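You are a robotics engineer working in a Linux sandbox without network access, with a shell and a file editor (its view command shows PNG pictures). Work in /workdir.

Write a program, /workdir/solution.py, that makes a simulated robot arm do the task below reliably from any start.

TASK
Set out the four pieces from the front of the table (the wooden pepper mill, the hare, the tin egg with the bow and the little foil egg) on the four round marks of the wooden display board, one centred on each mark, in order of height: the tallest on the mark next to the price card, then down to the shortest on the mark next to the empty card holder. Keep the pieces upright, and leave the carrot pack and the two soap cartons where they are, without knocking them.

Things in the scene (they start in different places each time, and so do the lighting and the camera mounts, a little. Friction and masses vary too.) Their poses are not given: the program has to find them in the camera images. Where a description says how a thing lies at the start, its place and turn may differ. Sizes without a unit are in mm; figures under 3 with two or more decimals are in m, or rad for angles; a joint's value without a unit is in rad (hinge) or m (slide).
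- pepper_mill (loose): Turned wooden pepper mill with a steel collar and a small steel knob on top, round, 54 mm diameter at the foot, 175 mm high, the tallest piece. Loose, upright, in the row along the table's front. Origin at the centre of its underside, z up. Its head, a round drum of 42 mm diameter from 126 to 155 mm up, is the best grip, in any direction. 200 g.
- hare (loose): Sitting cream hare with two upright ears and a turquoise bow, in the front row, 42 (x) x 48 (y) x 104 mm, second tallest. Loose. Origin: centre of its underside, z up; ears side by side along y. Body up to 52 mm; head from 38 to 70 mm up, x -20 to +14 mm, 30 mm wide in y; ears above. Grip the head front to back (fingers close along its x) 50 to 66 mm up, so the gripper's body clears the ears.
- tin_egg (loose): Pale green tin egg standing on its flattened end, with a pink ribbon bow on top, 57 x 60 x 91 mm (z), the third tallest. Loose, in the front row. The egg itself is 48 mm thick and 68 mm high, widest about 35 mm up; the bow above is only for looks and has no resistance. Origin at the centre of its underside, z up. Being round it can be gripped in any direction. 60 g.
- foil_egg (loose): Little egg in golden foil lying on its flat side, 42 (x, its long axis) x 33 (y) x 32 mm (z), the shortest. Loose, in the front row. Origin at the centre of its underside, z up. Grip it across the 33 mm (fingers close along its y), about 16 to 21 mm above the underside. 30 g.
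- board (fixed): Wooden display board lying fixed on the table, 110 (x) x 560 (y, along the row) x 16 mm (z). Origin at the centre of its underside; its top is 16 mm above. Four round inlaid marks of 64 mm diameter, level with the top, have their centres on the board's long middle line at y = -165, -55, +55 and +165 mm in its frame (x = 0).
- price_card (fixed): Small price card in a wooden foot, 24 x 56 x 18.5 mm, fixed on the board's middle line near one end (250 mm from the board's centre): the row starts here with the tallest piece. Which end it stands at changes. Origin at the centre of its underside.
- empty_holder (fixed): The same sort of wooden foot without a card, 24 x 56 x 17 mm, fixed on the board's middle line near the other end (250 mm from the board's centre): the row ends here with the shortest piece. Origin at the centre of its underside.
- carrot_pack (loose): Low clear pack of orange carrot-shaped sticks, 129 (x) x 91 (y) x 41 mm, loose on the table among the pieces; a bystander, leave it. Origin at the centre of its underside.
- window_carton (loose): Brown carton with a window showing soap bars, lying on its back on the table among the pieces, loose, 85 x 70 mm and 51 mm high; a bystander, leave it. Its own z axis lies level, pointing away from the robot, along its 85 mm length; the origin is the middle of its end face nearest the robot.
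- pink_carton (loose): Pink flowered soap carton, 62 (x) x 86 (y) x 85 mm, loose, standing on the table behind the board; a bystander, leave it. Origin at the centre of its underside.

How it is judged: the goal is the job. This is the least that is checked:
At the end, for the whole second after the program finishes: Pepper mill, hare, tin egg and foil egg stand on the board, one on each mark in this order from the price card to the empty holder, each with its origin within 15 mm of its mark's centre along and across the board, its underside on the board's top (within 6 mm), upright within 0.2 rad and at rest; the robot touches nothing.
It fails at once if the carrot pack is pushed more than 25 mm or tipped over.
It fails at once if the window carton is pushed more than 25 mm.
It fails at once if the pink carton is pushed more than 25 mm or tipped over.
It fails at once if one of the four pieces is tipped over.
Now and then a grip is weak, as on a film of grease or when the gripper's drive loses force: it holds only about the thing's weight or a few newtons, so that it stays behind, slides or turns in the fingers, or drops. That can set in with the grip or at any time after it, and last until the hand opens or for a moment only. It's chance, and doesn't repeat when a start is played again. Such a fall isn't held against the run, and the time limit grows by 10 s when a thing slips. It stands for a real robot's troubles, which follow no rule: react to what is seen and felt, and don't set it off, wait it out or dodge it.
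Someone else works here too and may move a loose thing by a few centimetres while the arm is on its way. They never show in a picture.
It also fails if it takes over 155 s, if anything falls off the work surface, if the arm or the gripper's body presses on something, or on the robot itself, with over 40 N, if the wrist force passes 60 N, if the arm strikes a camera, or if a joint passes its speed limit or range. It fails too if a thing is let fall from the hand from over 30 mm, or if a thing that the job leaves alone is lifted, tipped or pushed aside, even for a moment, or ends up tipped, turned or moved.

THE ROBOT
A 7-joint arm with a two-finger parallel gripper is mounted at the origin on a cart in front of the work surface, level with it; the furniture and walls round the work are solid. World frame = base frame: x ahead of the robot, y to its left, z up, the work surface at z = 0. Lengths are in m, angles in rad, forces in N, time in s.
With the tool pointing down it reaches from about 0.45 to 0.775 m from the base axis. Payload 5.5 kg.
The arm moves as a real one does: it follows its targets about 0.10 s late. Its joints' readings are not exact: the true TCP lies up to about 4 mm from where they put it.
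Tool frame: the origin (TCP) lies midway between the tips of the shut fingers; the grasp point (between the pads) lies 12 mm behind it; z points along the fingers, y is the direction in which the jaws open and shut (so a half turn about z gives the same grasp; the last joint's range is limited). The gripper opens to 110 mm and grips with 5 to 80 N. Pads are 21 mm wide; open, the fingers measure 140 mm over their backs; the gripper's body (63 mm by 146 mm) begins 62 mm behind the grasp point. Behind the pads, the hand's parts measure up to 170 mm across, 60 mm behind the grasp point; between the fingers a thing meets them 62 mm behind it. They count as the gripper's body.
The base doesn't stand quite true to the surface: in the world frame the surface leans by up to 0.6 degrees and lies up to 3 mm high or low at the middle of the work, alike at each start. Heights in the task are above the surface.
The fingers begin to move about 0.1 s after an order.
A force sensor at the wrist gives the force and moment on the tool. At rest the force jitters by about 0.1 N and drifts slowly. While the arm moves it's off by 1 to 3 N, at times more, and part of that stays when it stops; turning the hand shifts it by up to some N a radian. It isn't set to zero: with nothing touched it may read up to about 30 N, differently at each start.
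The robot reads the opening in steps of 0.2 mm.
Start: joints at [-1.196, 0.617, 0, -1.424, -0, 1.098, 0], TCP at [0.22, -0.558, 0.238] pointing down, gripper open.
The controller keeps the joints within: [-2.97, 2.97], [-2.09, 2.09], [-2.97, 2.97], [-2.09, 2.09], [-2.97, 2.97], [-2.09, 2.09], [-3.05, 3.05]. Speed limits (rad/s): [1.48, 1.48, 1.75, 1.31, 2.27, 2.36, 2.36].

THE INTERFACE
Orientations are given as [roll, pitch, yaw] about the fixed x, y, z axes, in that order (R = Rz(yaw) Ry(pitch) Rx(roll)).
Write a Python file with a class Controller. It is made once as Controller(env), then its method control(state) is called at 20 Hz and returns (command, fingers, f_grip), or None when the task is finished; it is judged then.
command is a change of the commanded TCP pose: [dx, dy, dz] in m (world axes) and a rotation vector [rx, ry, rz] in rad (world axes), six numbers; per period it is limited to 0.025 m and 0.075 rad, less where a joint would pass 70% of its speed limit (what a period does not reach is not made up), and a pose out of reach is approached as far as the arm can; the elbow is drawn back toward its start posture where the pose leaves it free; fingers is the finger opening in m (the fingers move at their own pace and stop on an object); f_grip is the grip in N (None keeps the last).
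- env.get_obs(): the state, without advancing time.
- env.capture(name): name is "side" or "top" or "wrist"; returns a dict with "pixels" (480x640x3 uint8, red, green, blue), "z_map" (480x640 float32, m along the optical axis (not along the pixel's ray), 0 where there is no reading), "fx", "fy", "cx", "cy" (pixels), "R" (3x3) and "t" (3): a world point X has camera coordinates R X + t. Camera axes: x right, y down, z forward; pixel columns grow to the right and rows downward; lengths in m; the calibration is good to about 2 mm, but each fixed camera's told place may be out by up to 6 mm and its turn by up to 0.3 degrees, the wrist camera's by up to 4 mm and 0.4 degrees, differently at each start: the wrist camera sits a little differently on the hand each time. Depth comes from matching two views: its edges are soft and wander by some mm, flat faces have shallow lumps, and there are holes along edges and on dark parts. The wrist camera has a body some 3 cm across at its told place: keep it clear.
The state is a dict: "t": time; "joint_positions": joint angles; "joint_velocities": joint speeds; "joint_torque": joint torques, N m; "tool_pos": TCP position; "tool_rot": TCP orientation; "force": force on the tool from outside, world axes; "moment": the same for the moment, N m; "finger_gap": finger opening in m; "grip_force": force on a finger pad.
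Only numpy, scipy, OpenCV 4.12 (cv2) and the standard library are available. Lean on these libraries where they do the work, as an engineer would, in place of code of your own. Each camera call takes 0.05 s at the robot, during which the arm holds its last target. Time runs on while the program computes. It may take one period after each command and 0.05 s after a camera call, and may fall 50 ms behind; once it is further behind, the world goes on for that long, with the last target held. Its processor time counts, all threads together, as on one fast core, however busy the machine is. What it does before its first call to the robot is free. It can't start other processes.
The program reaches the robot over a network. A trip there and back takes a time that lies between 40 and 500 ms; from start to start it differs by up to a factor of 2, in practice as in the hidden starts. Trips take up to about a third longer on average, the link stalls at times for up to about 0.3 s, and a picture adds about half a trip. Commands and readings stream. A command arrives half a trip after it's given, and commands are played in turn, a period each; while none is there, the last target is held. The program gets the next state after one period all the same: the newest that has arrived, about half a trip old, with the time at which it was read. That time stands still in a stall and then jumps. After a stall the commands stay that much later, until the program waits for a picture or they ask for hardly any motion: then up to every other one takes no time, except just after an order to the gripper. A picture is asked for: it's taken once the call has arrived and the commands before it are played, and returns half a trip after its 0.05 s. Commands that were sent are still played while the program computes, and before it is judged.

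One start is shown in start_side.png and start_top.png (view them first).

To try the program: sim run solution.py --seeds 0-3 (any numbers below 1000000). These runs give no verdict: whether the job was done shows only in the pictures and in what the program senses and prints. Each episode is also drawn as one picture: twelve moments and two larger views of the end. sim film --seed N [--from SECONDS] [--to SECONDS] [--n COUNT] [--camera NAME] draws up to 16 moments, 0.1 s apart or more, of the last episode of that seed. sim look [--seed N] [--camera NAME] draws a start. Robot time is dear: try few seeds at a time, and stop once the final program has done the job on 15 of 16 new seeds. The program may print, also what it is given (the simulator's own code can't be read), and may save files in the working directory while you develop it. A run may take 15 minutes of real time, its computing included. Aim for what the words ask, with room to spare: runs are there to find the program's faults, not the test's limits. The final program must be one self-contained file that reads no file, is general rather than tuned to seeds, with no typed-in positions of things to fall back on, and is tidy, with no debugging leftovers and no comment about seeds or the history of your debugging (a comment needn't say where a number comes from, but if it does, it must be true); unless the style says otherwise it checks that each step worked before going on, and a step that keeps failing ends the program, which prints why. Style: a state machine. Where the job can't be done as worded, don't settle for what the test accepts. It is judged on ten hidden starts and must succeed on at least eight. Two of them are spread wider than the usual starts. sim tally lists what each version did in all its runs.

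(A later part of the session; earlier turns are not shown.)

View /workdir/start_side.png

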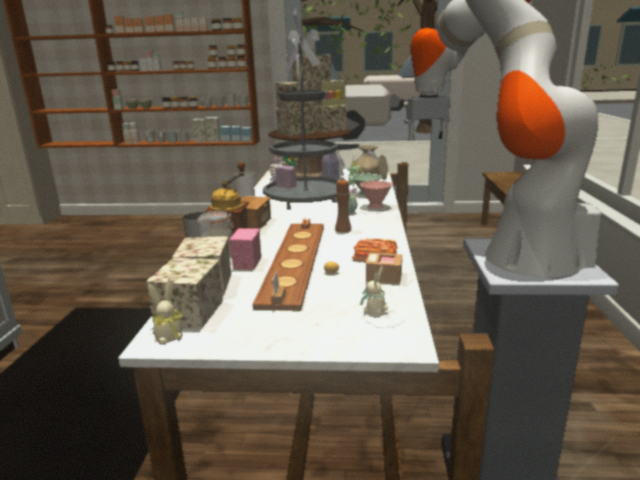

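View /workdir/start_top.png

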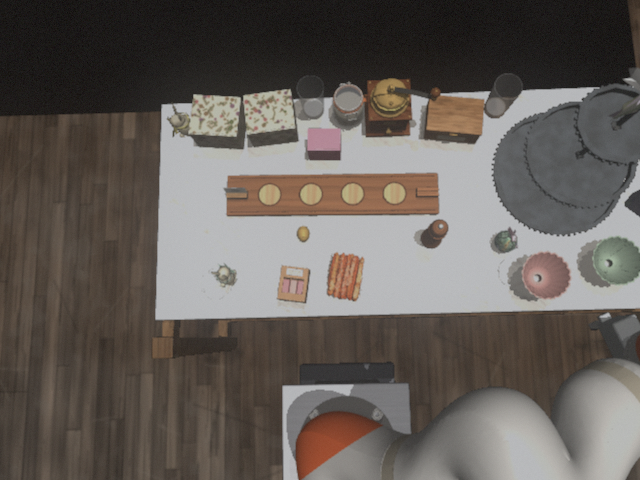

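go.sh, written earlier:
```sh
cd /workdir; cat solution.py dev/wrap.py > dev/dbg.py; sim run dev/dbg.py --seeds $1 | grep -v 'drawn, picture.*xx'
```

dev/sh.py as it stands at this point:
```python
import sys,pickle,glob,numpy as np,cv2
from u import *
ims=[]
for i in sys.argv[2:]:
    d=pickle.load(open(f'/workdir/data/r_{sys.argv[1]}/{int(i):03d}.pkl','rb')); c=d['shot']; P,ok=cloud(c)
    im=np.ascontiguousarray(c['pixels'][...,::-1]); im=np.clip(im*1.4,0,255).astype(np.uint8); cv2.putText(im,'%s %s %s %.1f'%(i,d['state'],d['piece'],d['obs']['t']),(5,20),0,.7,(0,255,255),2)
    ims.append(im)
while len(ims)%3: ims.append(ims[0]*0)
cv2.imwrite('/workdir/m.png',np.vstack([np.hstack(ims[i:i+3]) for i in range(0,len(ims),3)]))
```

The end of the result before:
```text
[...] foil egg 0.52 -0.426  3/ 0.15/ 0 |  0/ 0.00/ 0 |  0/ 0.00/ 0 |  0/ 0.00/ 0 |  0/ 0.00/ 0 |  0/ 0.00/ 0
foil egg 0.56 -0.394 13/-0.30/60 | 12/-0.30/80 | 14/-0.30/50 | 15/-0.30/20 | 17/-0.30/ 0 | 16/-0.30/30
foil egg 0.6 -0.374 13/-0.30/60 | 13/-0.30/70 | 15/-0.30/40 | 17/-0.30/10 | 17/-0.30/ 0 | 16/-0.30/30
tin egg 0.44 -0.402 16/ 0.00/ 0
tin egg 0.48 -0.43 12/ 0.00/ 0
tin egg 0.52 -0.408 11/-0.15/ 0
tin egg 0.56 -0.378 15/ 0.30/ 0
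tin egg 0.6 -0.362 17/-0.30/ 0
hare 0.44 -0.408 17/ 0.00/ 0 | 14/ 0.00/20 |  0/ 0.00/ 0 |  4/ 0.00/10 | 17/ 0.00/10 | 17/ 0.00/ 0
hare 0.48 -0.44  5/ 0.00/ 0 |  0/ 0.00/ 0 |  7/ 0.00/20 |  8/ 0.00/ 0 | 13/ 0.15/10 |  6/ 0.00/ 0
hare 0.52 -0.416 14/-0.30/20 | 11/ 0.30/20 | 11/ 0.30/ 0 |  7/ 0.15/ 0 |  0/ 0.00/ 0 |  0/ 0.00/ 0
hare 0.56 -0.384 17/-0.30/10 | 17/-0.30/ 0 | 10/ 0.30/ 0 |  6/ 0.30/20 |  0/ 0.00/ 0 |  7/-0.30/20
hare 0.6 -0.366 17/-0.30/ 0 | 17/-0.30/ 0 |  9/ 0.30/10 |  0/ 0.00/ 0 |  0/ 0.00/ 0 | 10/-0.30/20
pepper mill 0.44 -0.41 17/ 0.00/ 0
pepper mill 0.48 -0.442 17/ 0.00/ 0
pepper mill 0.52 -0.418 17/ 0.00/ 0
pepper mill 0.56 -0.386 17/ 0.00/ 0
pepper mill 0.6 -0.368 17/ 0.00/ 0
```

```bash
cd /workdir && mkdir -p dev/lk && rm -f dev/lk/*; for s in $(seq 300 347); do f=$(sim look --seed $s --camera top | sed 's/picture: //'); mv $f dev/lk/$s.png; done; python3 - <<'EOF'
import cv2,glob,numpy as np
fs=sorted(glob.glob('/workdir/dev/lk/*.png'))
ims=[]
for f in fs:
    im=cv2.imread(f)[130:350,380:620].copy(); cv2.putText(im,f[-7:-4],(3,15),0,.5,(0,0,255),2); ims.append(im)
cv2.imwrite('/workdir/m.png',np.vstack([np.hstack(ims[i:i+8]) for i in range(0,48,8)]))
EOF
```

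View /workdir/m.png

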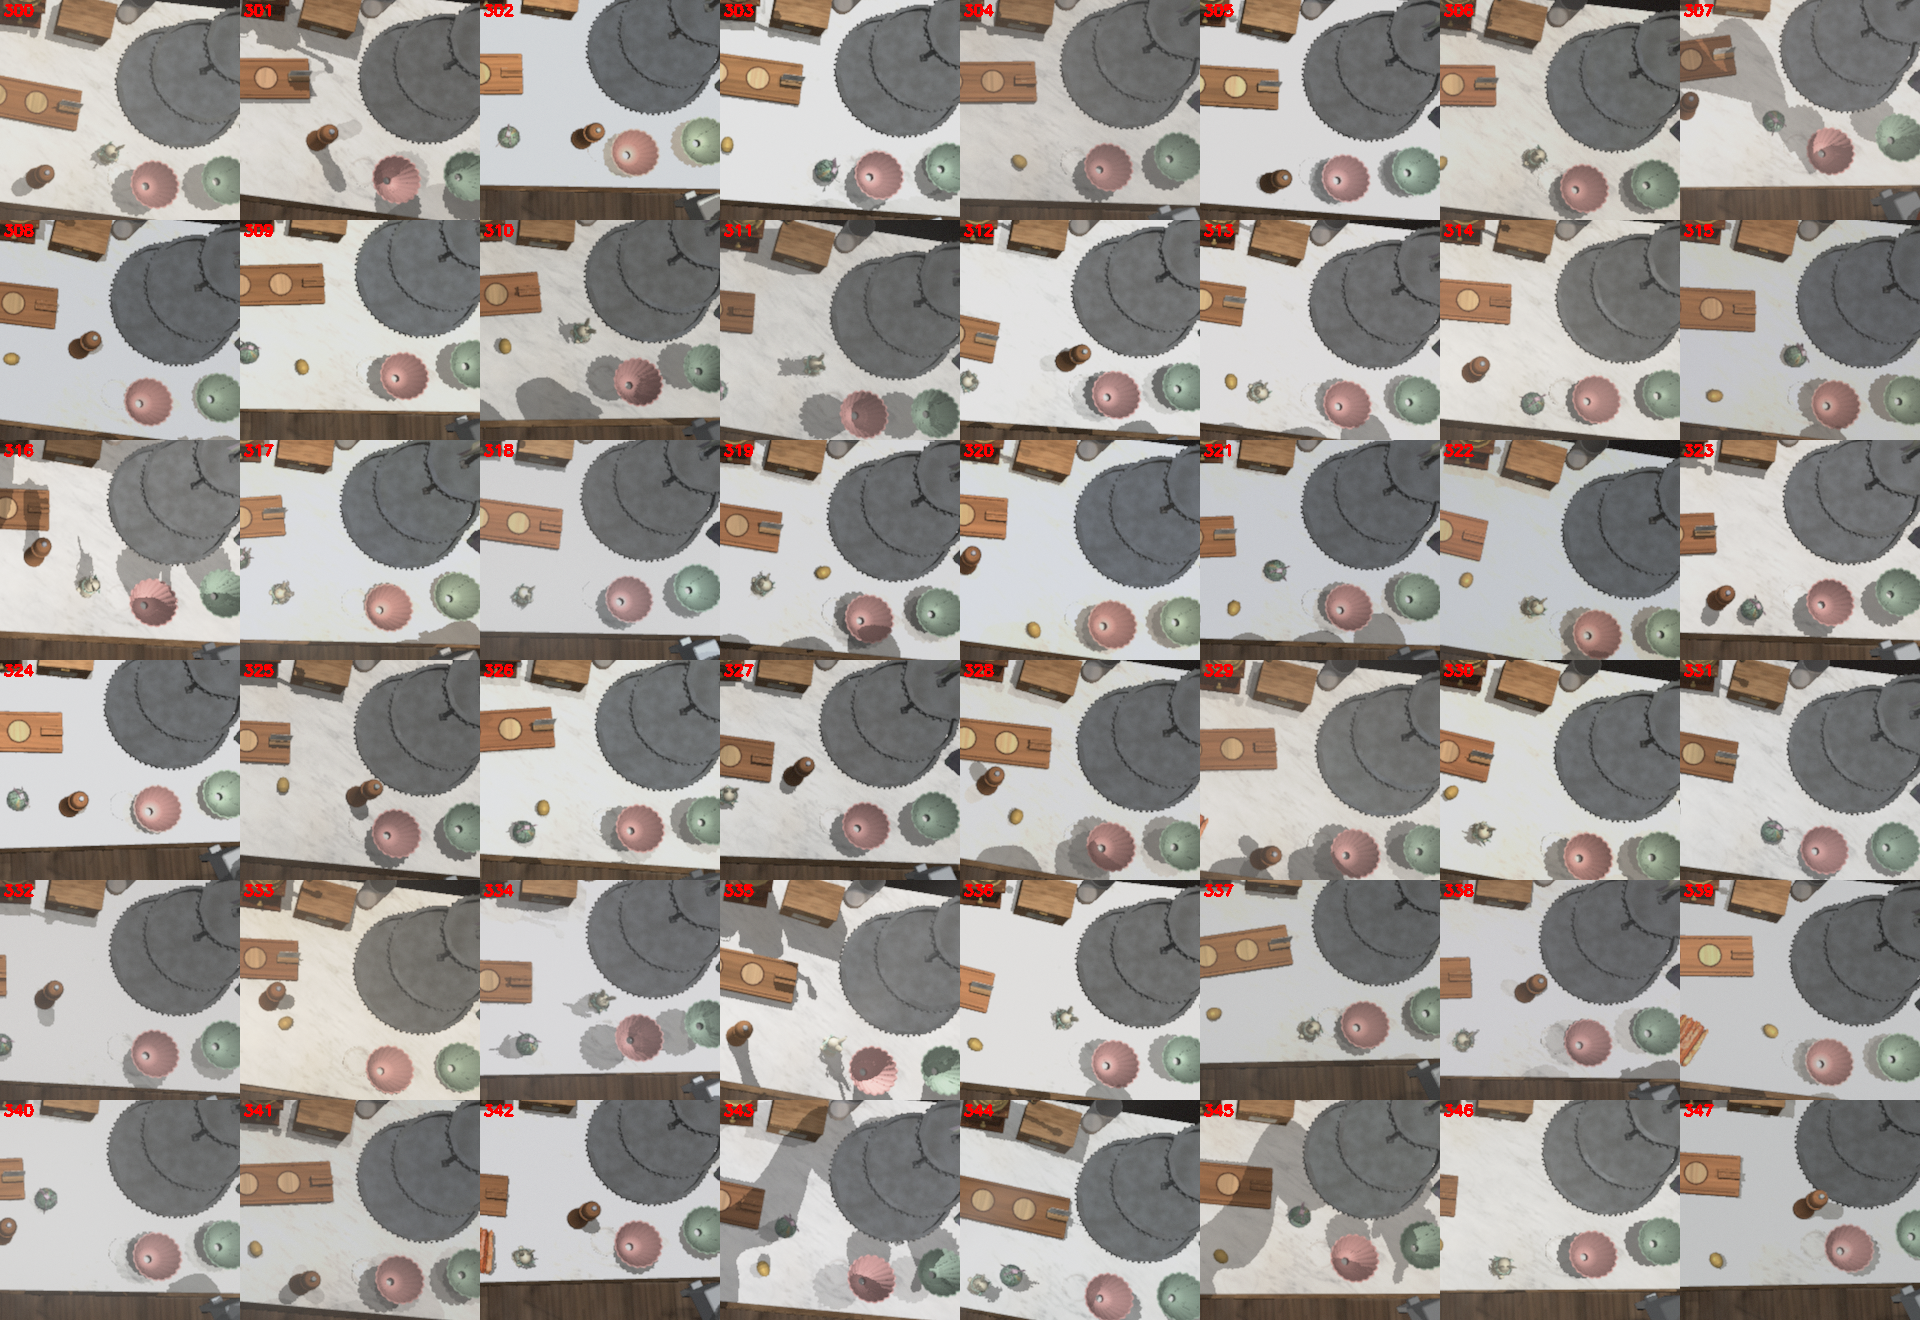

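```bash
cd /workdir && sh dev/go.sh 310,335,345,325
```

```text
seed 310: ran (75.46 s, 1.51 s of it while the program computed)
  peaks (forces smoothed over 0.04 s; joint_speed as a share of its limit): {'wrist_N': 4.44, 'joint_speed': 0.56}
  printed:
      23.6 s  foil egg: stands 0.6 mm from the centre of its mark
      40.3 s  tin egg: stands 0.6 mm from the centre of its mark
      53.3 s  pepper mill: stands 0.4 mm from the centre of its mark
      71.5 s  hare: stands 1.6 mm from the centre of its mark
      73.8 s  done: foil egg 1.8 mm off, tin egg 0.5 mm off, hare 1.6 mm off, pepper mill 1.8 mm off
    key 154974 trip 0.15 cpu 4.8 shots 34
seed 335: ran (79.92 s, 1.32 s of it while the program computed)
  peaks (forces smoothed over 0.04 s; joint_speed as a share of its limit): {'wrist_N': 8.34, 'joint_speed': 0.55}
  printed:
      26.4 s  foil egg: stands 0.6 mm from the centre of its mark
      41.9 s  tin egg: stands 1.2 mm from the centre of its mark
      60.6 s  hare: stands 1.1 mm from the centre of its mark
      76.1 s  pepper mill: stands 0.4 mm from the centre of its mark
      78.1 s  done: foil egg 0.5 mm off, tin egg 2.0 mm off, hare 2.9 mm off, pepper mill 0.7 mm off
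    key 52349 trip 0.19 cpu 4.7 shots 34
seed 345: ran (70.14 s, 1.16 s of it while the program computed)
  peaks (forces smoothed over 0.04 s; joint_speed as a share of its limit): {'wrist_N': 8.24, 'joint_speed': 0.54}; upsets: ['pepper_mill was moved 20 mm at 40.6 s']
  printed:
      23.5 s  foil egg: stands 0.6 mm from the centre of its mark
      39.3 s  tin egg: stands 0.1 mm from the centre of its mark
      51.4 s  hare: stands 1.2 mm from the centre of its mark
      66.8 s  pepper mill: stands 0.4 mm from the centre of its mark
      68.4 s  done: foil egg 2.4 mm off, tin egg 3.3 mm off, hare 0.9 mm off, pepper mill 1.3 mm off
    key 30771 trip 0.15 cpu 4.3 shots 35
seed 325: ran (69.28 s, 1.28 s of it while the program computed)
  peaks (forces smoothed over 0.04 s; joint_speed as a share of its limit): {'wrist_N': 5.86, 'joint_speed': 0.53}; upsets: ['pepper_mill was moved 24 mm at 11.6 s']
  printed:
      24.3 s  foil egg: stands 0.6 mm from the centre of its mark
      38.0 s  tin egg: stands 0.4 mm from the centre of its mark
      51.0 s  hare: stands 1.1 mm from the centre of its mark
      66.2 s  pepper mill: stands 0.4 mm from the centre of its mark
      67.6 s  done: foil egg 1.9 mm off, tin egg 0.5 mm off, hare 1.4 mm off, pepper mill 2.2 mm off
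    key 115485 trip 0.14 cpu 4.2 shots 33
4 run
```

```bash
cd /workdir && python3 - <<'EOF'
import pickle,numpy as np
for k in (154974,52349,30771,115485):
    L=pickle.load(open(f'data/r_{k}/log.pkl','rb'))
    for name in ('foil egg','tin egg','hare','pepper mill'):
        C=[l for l in L if l[4]==name and l[1]=='CARRY']; G=[l for l in L if l[4]==name and l[1] in('GRIP','LIFT','CARRY','APPROACH')]
        F=np.array([l[0]['force'] for l in G]); z=np.array([l[2][2] for l in C])
        print(k,name,'pitch %.2f'%C[0][2][4],'carry rise %.0f'%((z.max()-z[0])*1e3+12),'dF %.1f'%np.linalg.norm(F-np.median(F,0),axis=1).max())
EOF
ls -t pics | head -4; python3 - <<'EOF'
import cv2,glob,numpy as np
ims=[cv2.imread(sorted(glob.glob(f'/workdir/pics/film_*_{s}.png'))[-1])[675:,:600] for s in (310,335,345,325)]
cv2.imwrite('/workdir/m.png',np.vstack([np.hstack(ims[:2]),np.hstack(ims[2:])]))
EOF
```

View /workdir/m.png

```text
154974 foil egg pitch 0.00 carry rise 31 dF 3.8
154974 tin egg pitch 0.00 carry rise 76 dF 4.5
154974 hare pitch 0.30 carry rise 45 dF 4.3
154974 pepper mill pitch 0.00 carry rise 27 dF 3.7
52349 foil egg pitch 0.00 carry rise 72 dF 3.9
52349 tin egg pitch 0.00 carry rise 52 dF 5.9
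52349 hare pitch -0.00 carry rise 114 dF 3.3
52349 pepper mill pitch 0.00 carry rise 59 dF 6.4
30771 foil egg pitch -0.00 carry rise 30 dF 4.3
30771 tin egg pitch 0.00 carry rise 29 dF 4.0
30771 hare pitch 0.00 carry rise 30 dF 3.9
30771 pepper mill pitch 0.00 carry rise 46 dF 4.4
115485 foil egg pitch 0.00 carry rise 27 dF 4.9
115485 tin egg pitch -0.00 carry rise 61 dF 3.9
115485 hare pitch 0.00 carry rise 52 dF 3.7
115485 pepper mill pitch 0.00 carry rise 71 dF 4.3
film_62_345.png
film_62_335.png
film_62_325.png
film_62_310.png
```

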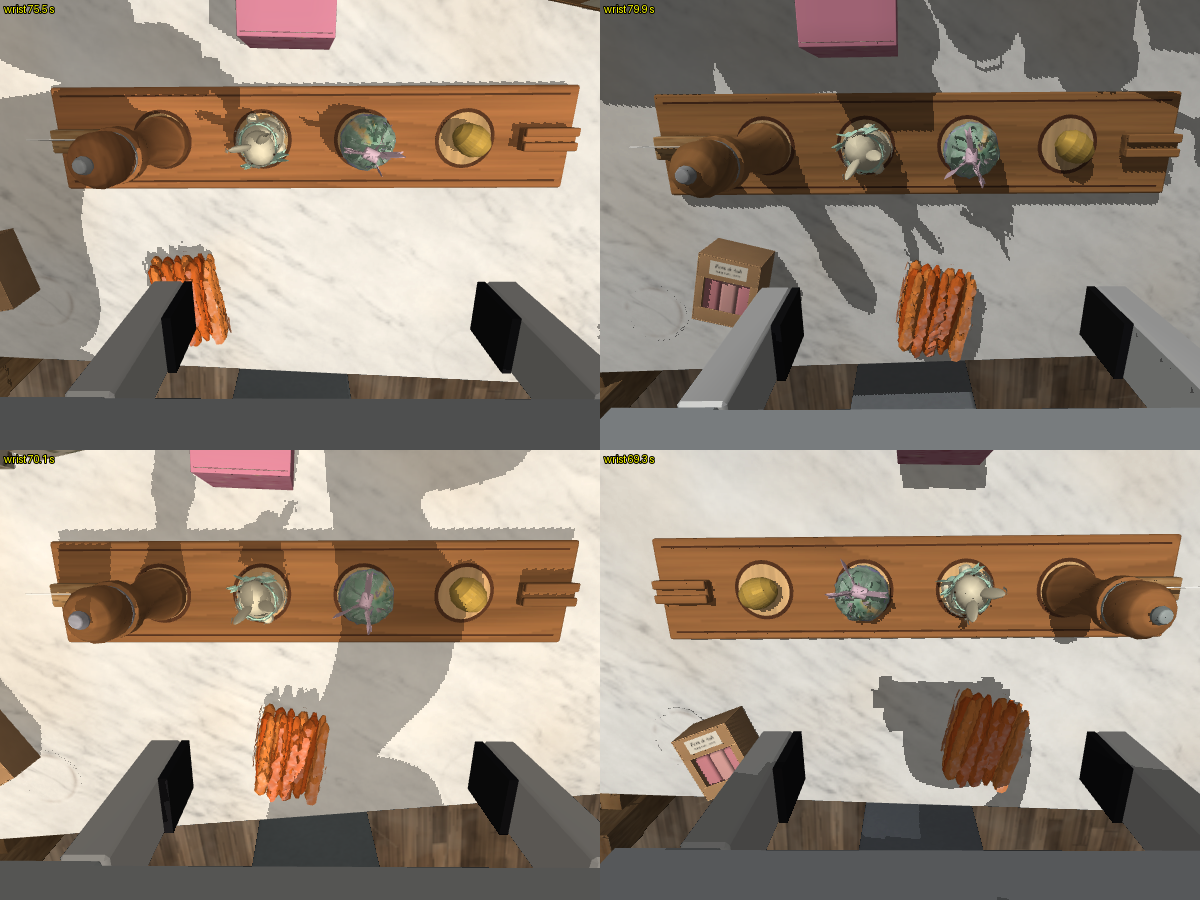

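```bash
cd /workdir && md5sum solution.py && sim run solution.py --seeds 400-407 | grep -v 'drawn, picture'
```

```text
1d9dc4a91890b3a5d2ab0e4dd9206fd3  solution.py
seed 400: ran (74.83 s, 0.82 s of it while the program computed)
  peaks (forces smoothed over 0.04 s; joint_speed as a share of its limit): {'wrist_N': 9.42, 'joint_speed': 0.56}
  printed:
      25.1 s  foil egg: stands 0.8 mm from the centre of its mark
      41.3 s  tin egg: stands 0.9 mm from the centre of its mark
      55.4 s  hare: stands 0.8 mm from the centre of its mark
      70.4 s  pepper mill: stands 0.1 mm from the centre of its mark
      73.1 s  done: foil egg 0.7 mm off, tin egg 1.4 mm off, hare 1.1 mm off, pepper mill 1.4 mm off
seed 401: ran (77.03 s, 1.21 s of it while the program computed)
  peaks (forces smoothed over 0.04 s; joint_speed as a share of its limit): {'wrist_N': 8.53, 'joint_speed': 0.54}; upsets: ['pepper_mill was moved 19 mm at 43.9 s']
  printed:
      23.4 s  foil egg: stands 0.4 mm from the centre of its mark
      40.8 s  tin egg: stands 0.6 mm from the centre of its mark
      55.5 s  hare: stands 1.5 mm from the centre of its mark
      73.3 s  pepper mill: stands 1.4 mm from the centre of its mark
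      75.3 s  done: foil egg 4.3 mm off, tin egg 1.7 mm off, hare 0.8 mm off, pepper mill 1.4 mm off
seed 402: ran (95.16 s, 1.43 s of it while the program computed)
  peaks (forces smoothed over 0.04 s; joint_speed as a share of its limit): {'wrist_N': 6.06, 'joint_speed': 0.55}; upsets: ['pepper_mill was moved 20 mm at 10.4 s']
  printed:
      15.0 s  foil egg: the grip is weak
      30.6 s  foil egg: stands 0.2 mm from the centre of its mark
      48.5 s  tin egg: stands 0.4 mm from the centre of its mark
      62.6 s  hare: stands 0.3 mm from the centre of its mark
      70.6 s  pepper mill: it slid when lifted
      91.5 s  pepper mill: stands 0.2 mm from the centre of its mark
      93.5 s  done: foil egg 1.1 mm off, tin egg 1.0 mm off, hare 1.4 mm off, pepper mill 0.9 mm off
seed 403: ran (76.27 s, 1.0 s of it while the program computed)
  peaks (forces smoothed over 0.04 s; joint_speed as a share of its limit): {'wrist_N': 8.15, 'joint_speed': 0.54}; upsets: ['pepper_mill was moved 28 mm at 41.8 s']
  printed:
      24.9 s  foil egg: stands 1.9 mm from the centre of its mark
      39.5 s  tin egg: stands 0.8 mm from the centre of its mark
      57.1 s  hare: stands 0.7 mm from the centre of its mark
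      72.5 s  pepper mill: stands 0.2 mm from the centre of its mark
      74.6 s  done: foil egg 2.0 mm off, tin egg 1.8 mm off, hare 1.5 mm off, pepper mill 1.3 mm off
seed 404: ran (75.28 s, 1.22 s of it while the program computed)
  peaks (forces smoothed over 0.04 s; joint_speed as a share of its limit): {'wrist_N': 3.89, 'joint_speed': 0.55}; upsets: ['pepper_mill was moved 27 mm at 16.9 s']
  printed:
      23.8 s  foil egg: stands 0.1 mm from the centre of its mark
      41.9 s  tin egg: stands 0.3 mm from the centre of its mark
      56.1 s  hare: stands 1.2 mm from the centre of its mark
      72.2 s  pepper mill: stands 0.4 mm from the centre of its mark
      73.7 s  done: foil egg 2.2 mm off, tin egg 2.3 mm off, hare 1.7 mm off, pepper mill 1.8 mm off
seed 405: ran (67.33 s, 1.02 s of it while the program computed)
  peaks (forces smoothed over 0.04 s; joint_speed as a share of its limit): {'wrist_N': 9.63, 'joint_speed': 0.57}
  printed:
      22.7 s  foil egg: stands 0.5 mm from the centre of its mark
      39.0 s  tin egg: stands 1.4 mm from the centre of its mark
      51.4 s  hare: stands 0.9 mm from the centre of its mark
      64.0 s  pepper mill: stands 0.5 mm from the centre of its mark
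      65.7 s  done: foil egg 1.7 mm off, tin egg 1.1 mm off, hare 2.0 mm off, pepper mill 0.8 mm off
seed 406: ran (77.32 s, 0.95 s of it while the program computed)
  peaks (forces smoothed over 0.04 s; joint_speed as a share of its limit): {'wrist_N': 7.38, 'joint_speed': 0.55}
  printed:
      27.1 s  foil egg: stands 0.4 mm from the centre of its mark
      47.5 s  tin egg: stands 0.7 mm from the centre of its mark
      61.0 s  hare: stands 1.0 mm from the centre of its mark
      73.8 s  pepper mill: stands 0.2 mm from the centre of its mark
      75.6 s  done: foil egg 2.7 mm off, tin egg 2.5 mm off, hare 2.5 mm off, pepper mill 1.3 mm off
seed 407: ran (84.05 s, 1.52 s of it while the program computed)
  peaks (forces smoothed over 0.04 s; joint_speed as a share of its limit): {'wrist_N': 8.61, 'joint_speed': 0.56}
  printed:
      27.0 s  foil egg: stands 0.8 mm from the centre of its mark
      33.8 s  tin egg: the grip is weak
      51.0 s  tin egg: stands 0.6 mm from the centre of its mark
      64.5 s  hare: stands 0.8 mm from the centre of its mark
      79.6 s  pepper mill: stands 0.4 mm from the centre of its mark
      82.4 s  done: foil egg 3.7 mm off, tin egg 0.8 mm off, hare 1.8 mm off, pepper mill 1.3 mm off
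8 run
```

```bash
cd /workdir && sim run solution.py --seeds 408-415 | grep -v 'drawn, picture'
```

```text
seed 408: ran (76.65 s, 1.4 s of it while the program computed)
  peaks (forces smoothed over 0.04 s; joint_speed as a share of its limit): {'wrist_N': 8.22, 'joint_speed': 0.54}; upsets: ['pepper_mill was moved 26 mm at 39.3 s']
  printed:
      22.6 s  foil egg: stands 0.6 mm from the centre of its mark
      37.9 s  tin egg: stands 0.6 mm from the centre of its mark
      51.4 s  hare: stands 1.5 mm from the centre of its mark
      58.7 s  pepper mill: the grip is weak
      73.4 s  pepper mill: stands 1.8 mm from the centre of its mark
      75.0 s  done: foil egg 1.4 mm off, tin egg 1.1 mm off, hare 2.7 mm off, pepper mill 3.4 mm off
seed 409: ran (70.72 s, 1.27 s of it while the program computed)
  peaks (forces smoothed over 0.04 s; joint_speed as a share of its limit): {'wrist_N': 7.97, 'joint_speed': 0.55}
  printed:
      22.4 s  foil egg: stands 0.4 mm from the centre of its mark
      36.8 s  tin egg: stands 0.2 mm from the centre of its mark
      50.5 s  hare: stands 1.1 mm from the centre of its mark
      67.5 s  pepper mill: stands 0.0 mm from the centre of its mark
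      69.1 s  done: foil egg 0.7 mm off, tin egg 0.7 mm off, hare 1.0 mm off, pepper mill 2.0 mm off
seed 410: ran (79.63 s, 1.0 s of it while the program computed)
  peaks (forces smoothed over 0.04 s; joint_speed as a share of its limit): {'wrist_N': 7.72, 'joint_speed': 0.57}
  printed:
      26.1 s  foil egg: stands 0.2 mm from the centre of its mark
      46.6 s  tin egg: stands 0.2 mm from the centre of its mark
      62.6 s  hare: stands 1.7 mm from the centre of its mark
      75.8 s  pepper mill: stands 0.2 mm from the centre of its mark
      77.9 s  done: foil egg 0.4 mm off, tin egg 1.6 mm off, hare 2.0 mm off, pepper mill 0.8 mm off
seed 411: ran (78.83 s, 0.96 s of it while the program computed)
  peaks (forces smoothed over 0.04 s; joint_speed as a share of its limit): {'wrist_N': 10.9, 'joint_speed': 0.56}; upsets: ['pepper_mill was moved 29 mm at 58.9 s']
  printed:
      25.9 s  foil egg: stands 0.7 mm from the centre of its mark
      42.7 s  tin egg: stands 1.2 mm from the centre of its mark
      56.3 s  hare: stands 1.2 mm from the centre of its mark
      75.2 s  pepper mill: stands 0.6 mm from the centre of its mark
      77.2 s  done: foil egg 1.6 mm off, tin egg 2.8 mm off, hare 2.9 mm off, pepper mill 1.0 mm off
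seed 412: ran (76.61 s, 1.55 s of it while the program computed)
  peaks (forces smoothed over 0.04 s; joint_speed as a share of its limit): {'wrist_N': 5.08, 'joint_speed': 0.55}
  printed:
      21.2 s  foil egg: stands 0.2 mm from the centre of its mark
      38.4 s  tin egg: stands 0.6 mm from the centre of its mark
      44.4 s  hare: it slid when lifted
      61.1 s  hare: stands 0.5 mm from the centre of its mark
      73.3 s  pepper mill: stands 0.1 mm from the centre of its mark
      75.0 s  done: foil egg 3.9 mm off, tin egg 1.4 mm off, hare 0.3 mm off, pepper mill 1.7 mm off
seed 413: ran (88.33 s, 1.64 s of it while the program computed)
  peaks (forces smoothed over 0.04 s; joint_speed as a share of its limit): {'wrist_N': 7.07, 'joint_speed': 0.55}; upsets: ['pepper_mill was moved 29 mm at 28.3 s']
  printed:
      16.2 s  foil egg: the grip is weak
      38.0 s  foil egg: stands 2.4 mm from the centre of its mark
      53.4 s  tin egg: stands 0.5 mm from the centre of its mark
      70.3 s  hare: stands 1.6 mm from the centre of its mark
      85.0 s  pepper mill: stands 0.2 mm from the centre of its mark
      86.6 s  done: foil egg 1.9 mm off, tin egg 2.3 mm off, hare 2.0 mm off, pepper mill 1.8 mm off
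seed 414: ran (72.35 s, 1.27 s of it while the program computed)
  peaks (forces smoothed over 0.04 s; joint_speed as a share of its limit): {'wrist_N': 5.37, 'joint_speed': 0.55}
  printed:
      25.1 s  foil egg: stands 0.3 mm from the centre of its mark
      40.9 s  tin egg: stands 0.5 mm from the centre of its mark
      55.3 s  hare: stands 0.7 mm from the centre of its mark
      68.6 s  pepper mill: stands 0.2 mm from the centre of its mark
      70.6 s  done: foil egg 3.4 mm off, tin egg 2.7 mm off, hare 1.5 mm off, pepper mill 1.0 mm off
seed 415: ran (79.77 s, 1.6 s of it while the program computed)
  peaks (forces smoothed over 0.04 s; joint_speed as a share of its limit): {'wrist_N': 4.15, 'joint_speed': 0.56}
  printed:
      26.5 s  tin egg: stands 1.7 mm from the centre of its mark
      41.5 s  hare: stands 1.2 mm from the centre of its mark
      58.5 s  pepper mill: stands 0.4 mm from the centre of its mark
      74.5 s  foil egg: stands 0.2 mm from the centre of its mark
      78.0 s  done: foil egg 2.1 mm off, tin egg 2.0 mm off, hare 4.0 mm off, pepper mill 1.5 mm off
8 run
```

```bash
cd /workdir && python3 - <<'EOF'
import cv2,glob,numpy as np
for n,r in (('a',range(400,408)),('b',range(408,416))):
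    ims=[]
    for s in r:
        im=cv2.imread(sorted(glob.glob(f'/workdir/pics/film_*_{s}.png'))[-1])
        w=im[675:1075,:600].copy(); cv2.putText(w,str(s),(520,25),0,.8,(0,0,255),2)
        side=cv2.resize(np.vstack([im[70:180,50:220],im[520:630,950:1120]]),(309,400),interpolation=cv2.INTER_CUBIC)
        ims.append(np.hstack([w,side]))
    cv2.imwrite(f'/workdir/dev/end_{n}.png',np.vstack([np.hstack(ims[i:i+2]) for i in range(0,8,2)]))
EOF
sim tally | tail -8; md5sum solution.py; python3 -m pyflakes solution.py 2>&1 | head; grep -n -i 'seed\|debug\|TODO\|open(' solution.py; wc -l solution.py
```

View /workdir/dev/end_a.png

View /workdir/dev/end_b.png

```text
version 11, dev/dbg.py: 8 runs, on seeds 104,106,111-112,114,116,118,121; peak wrist force 11 N, highest fall 0 mm, largest shift of a thing to be left alone 0 mm
version 12, dev/inj.py: 1 runs, on seeds 107; peak wrist force 7 N, highest fall 0 mm, largest shift of a thing to be left alone 0 mm
version 13, dev/inj.py: 1 runs, on seeds 101; peak wrist force 8 N, highest fall 0 mm, largest shift of a thing to be left alone 0 mm
version 14, dev/inj.py: 4 runs, on seeds 18,108-110; peak wrist force 9 N, highest fall 0 mm, largest shift of a thing to be left alone 0 mm
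version 15, solution.py: 4 runs, on seeds 200-203; peak wrist force 6 N, highest fall 0 mm, largest shift of a thing to be left alone 0 mm
version 16, dev/short.py: 1 runs, on seeds 203; peak wrist force 2 N, highest fall 0 mm, largest shift of a thing to be left alone 0 mm
version 17, dev/dbg.py: 5 runs, on seeds 203,310,325,335,345; peak wrist force 8 N, highest fall 0 mm, largest shift of a thing to be left alone 0 mm
version 18, solution.py as it stands: 16 runs, on seeds 400-415; peak wrist force 11 N, highest fall 0 mm, largest shift of a thing to be left alone 0 mm
1d9dc4a91890b3a5d2ab0e4dd9206fd3  solution.py
1277 solution.py
```

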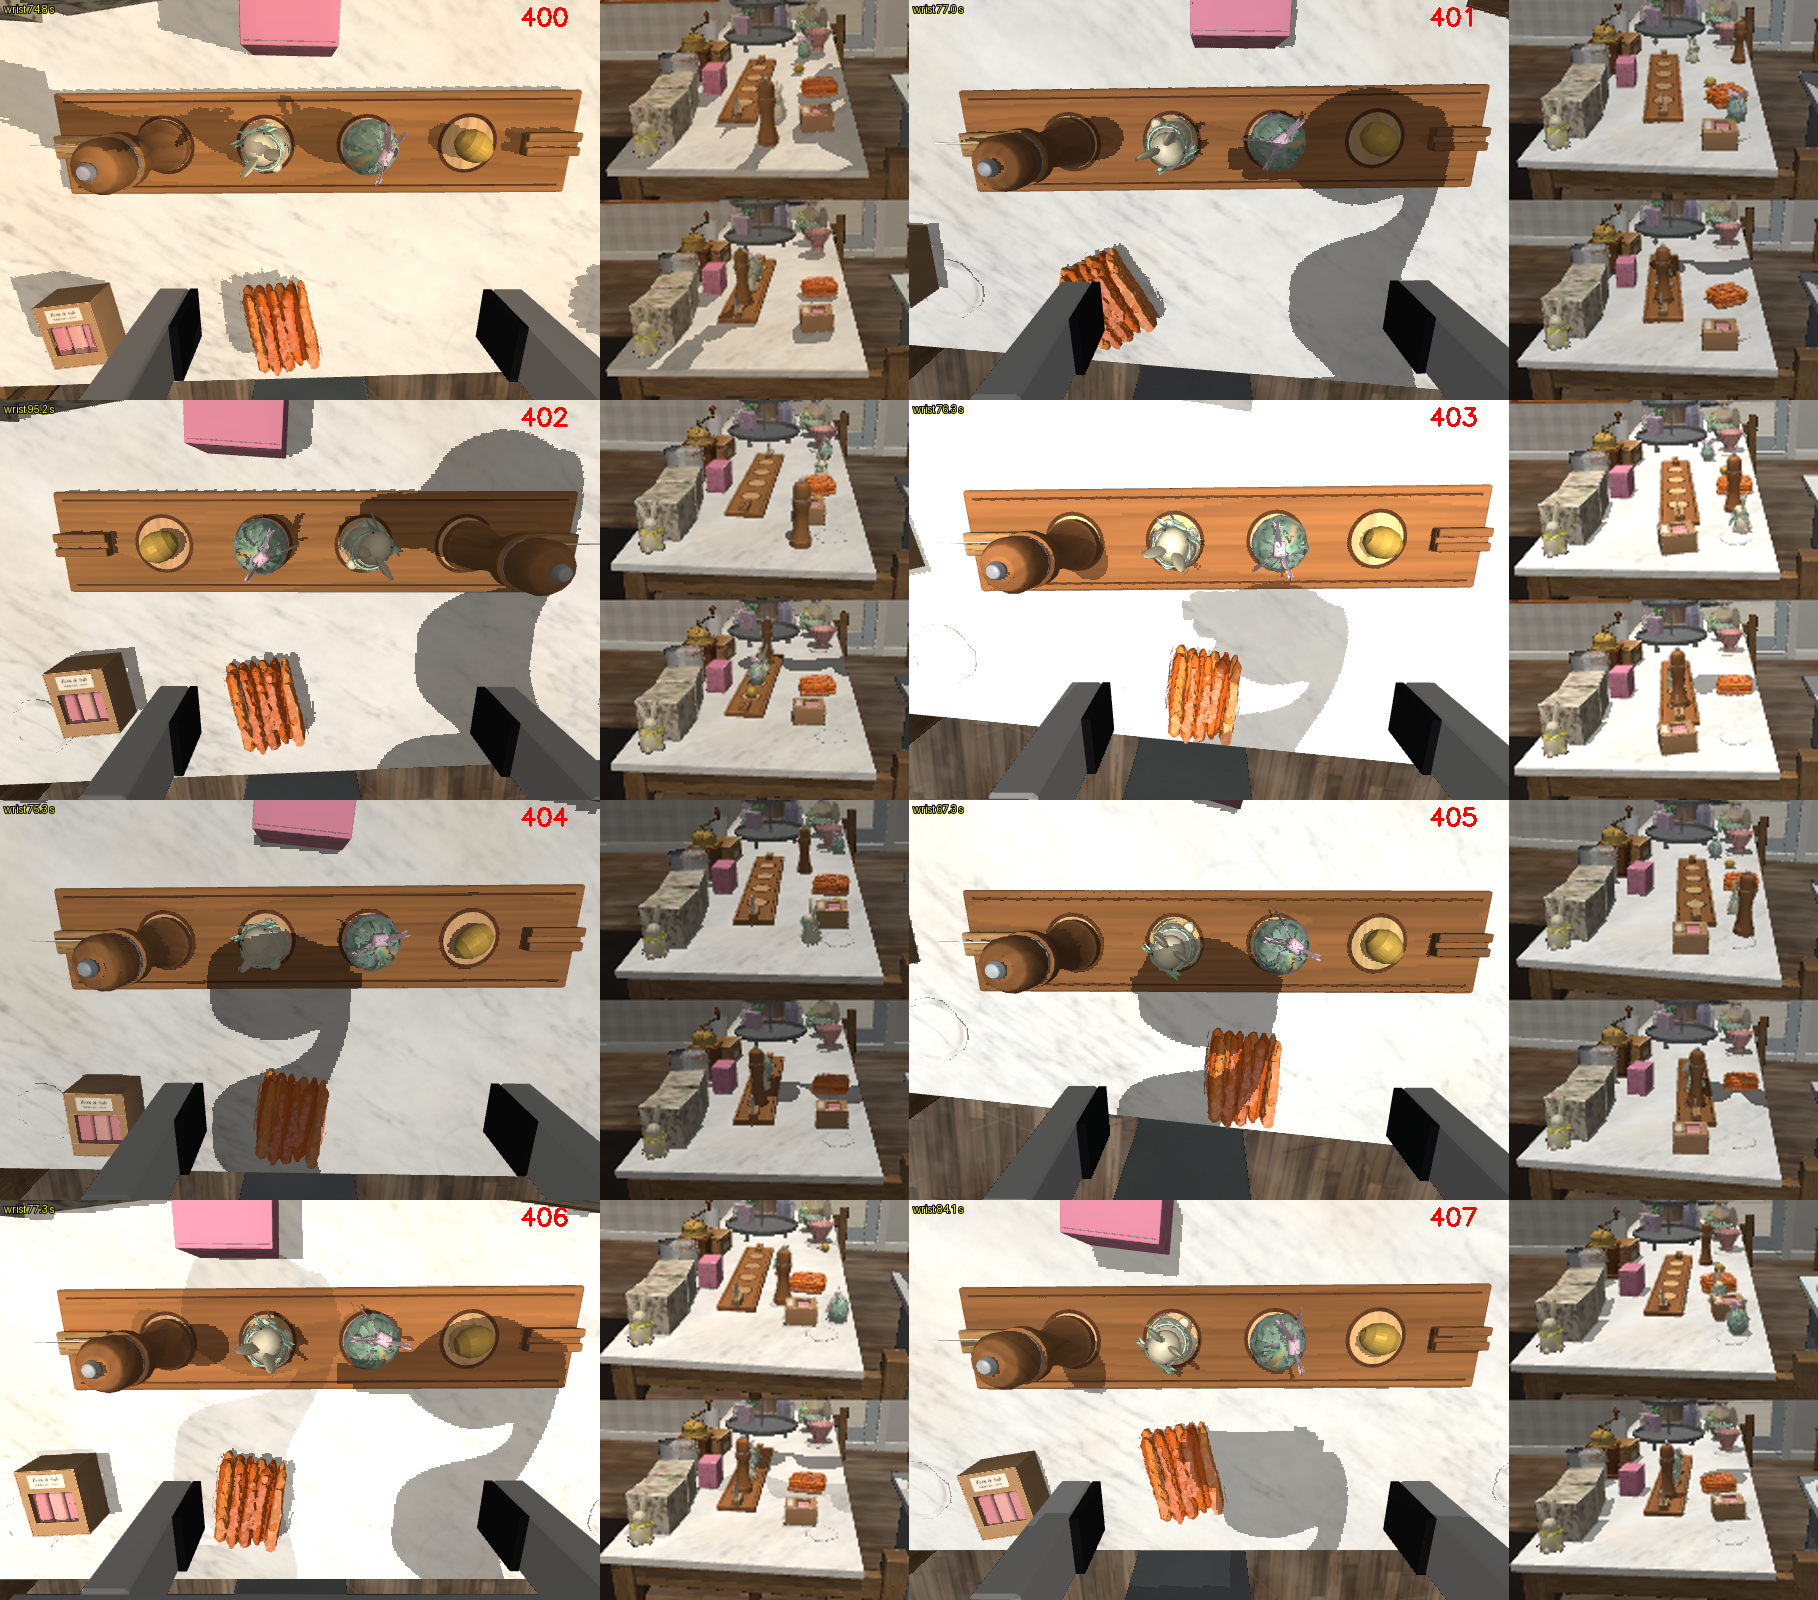

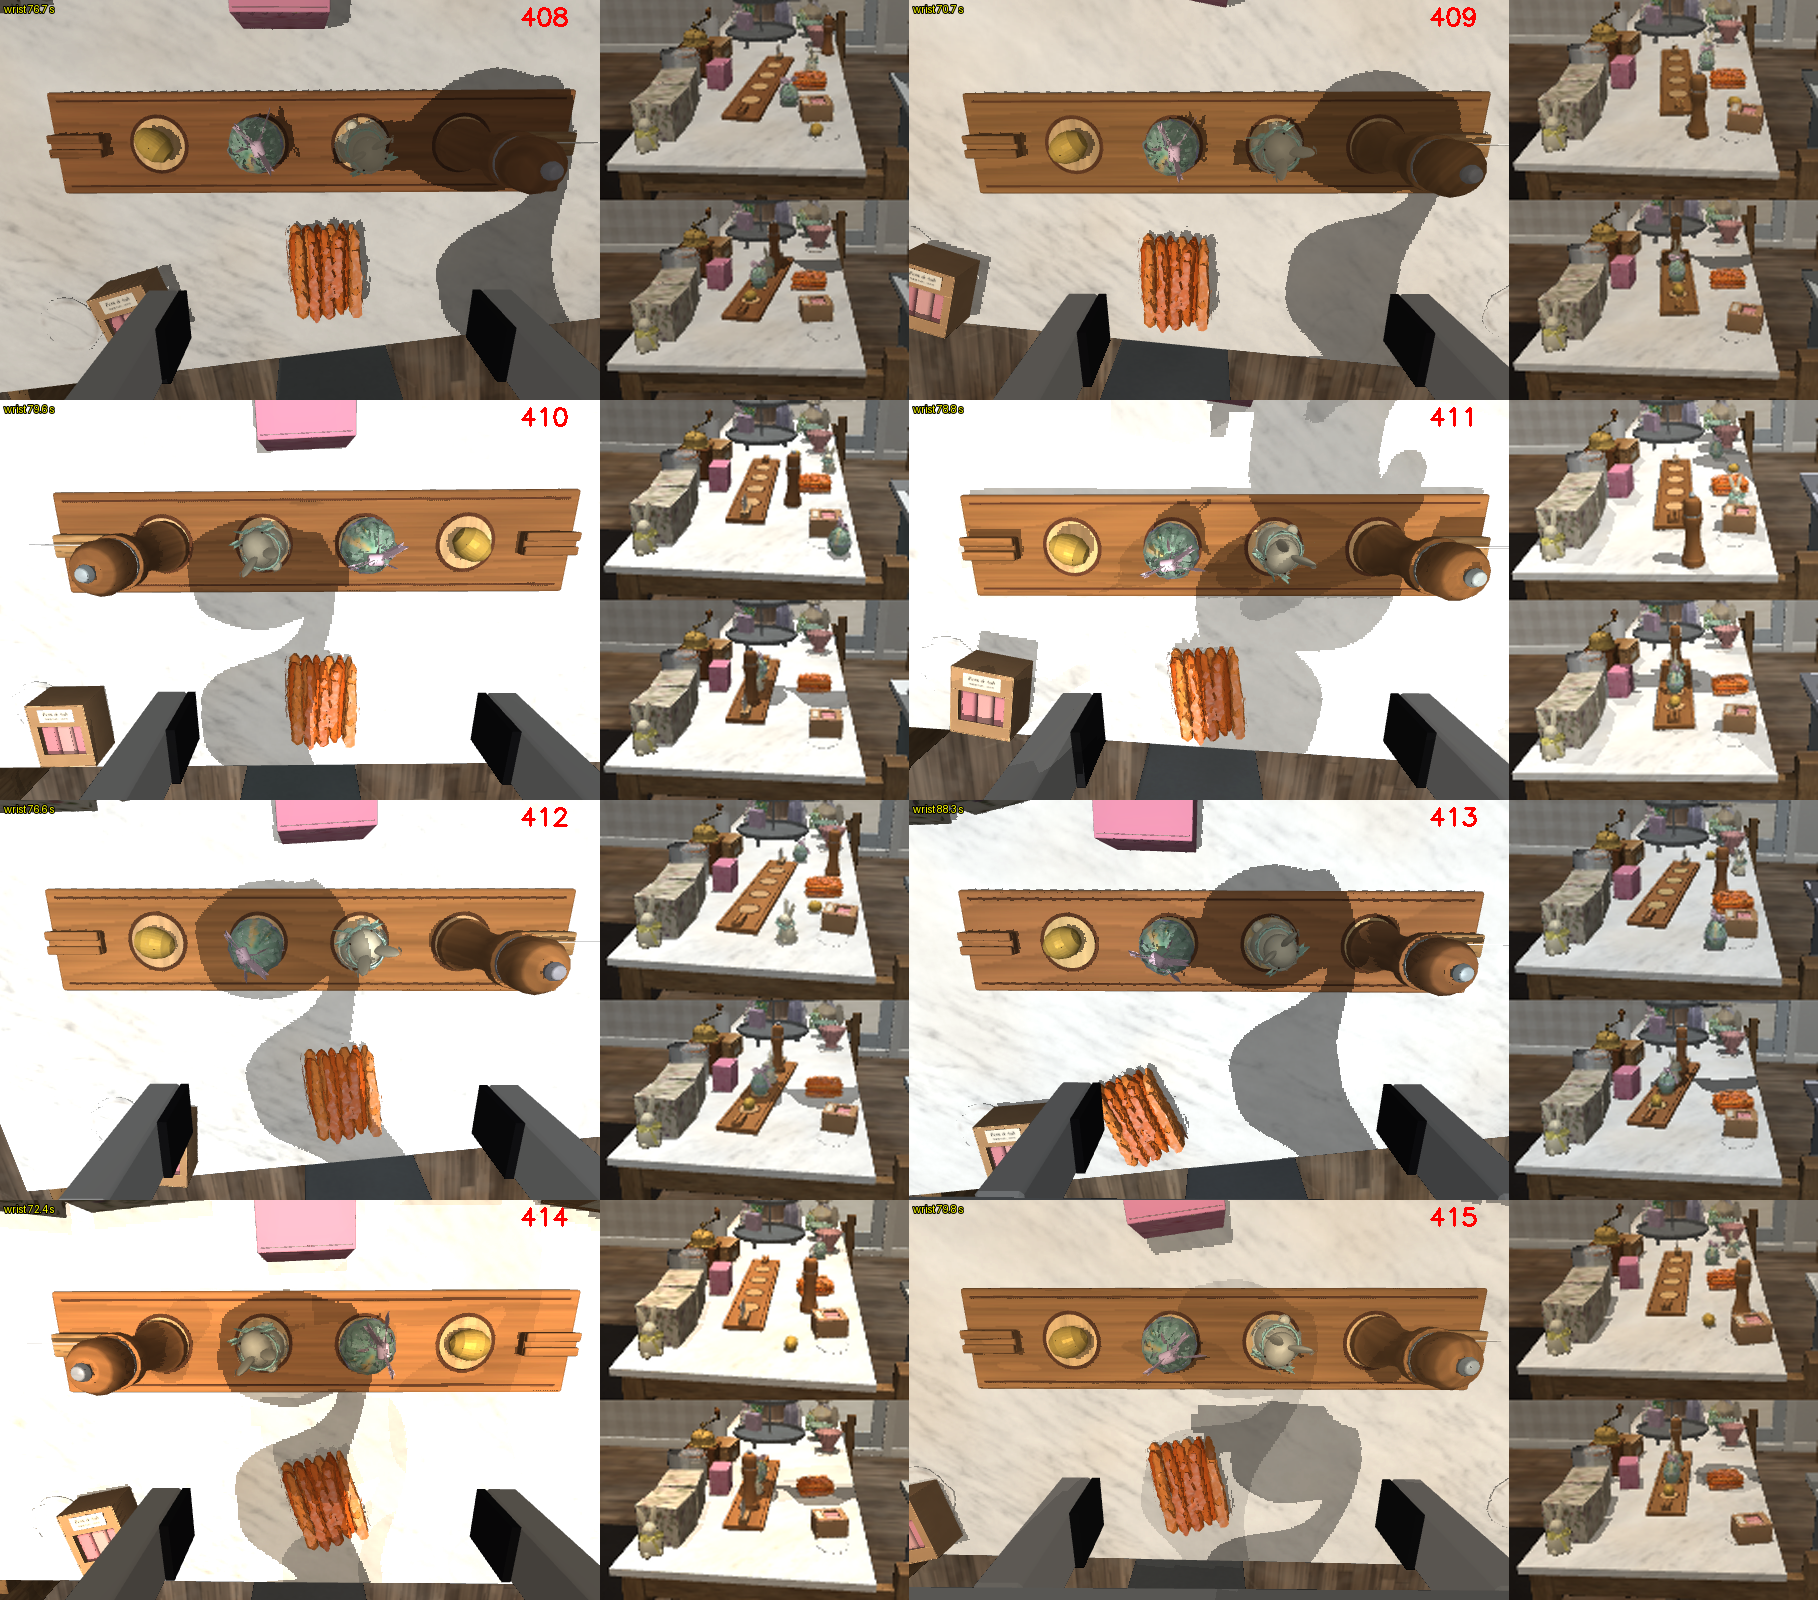

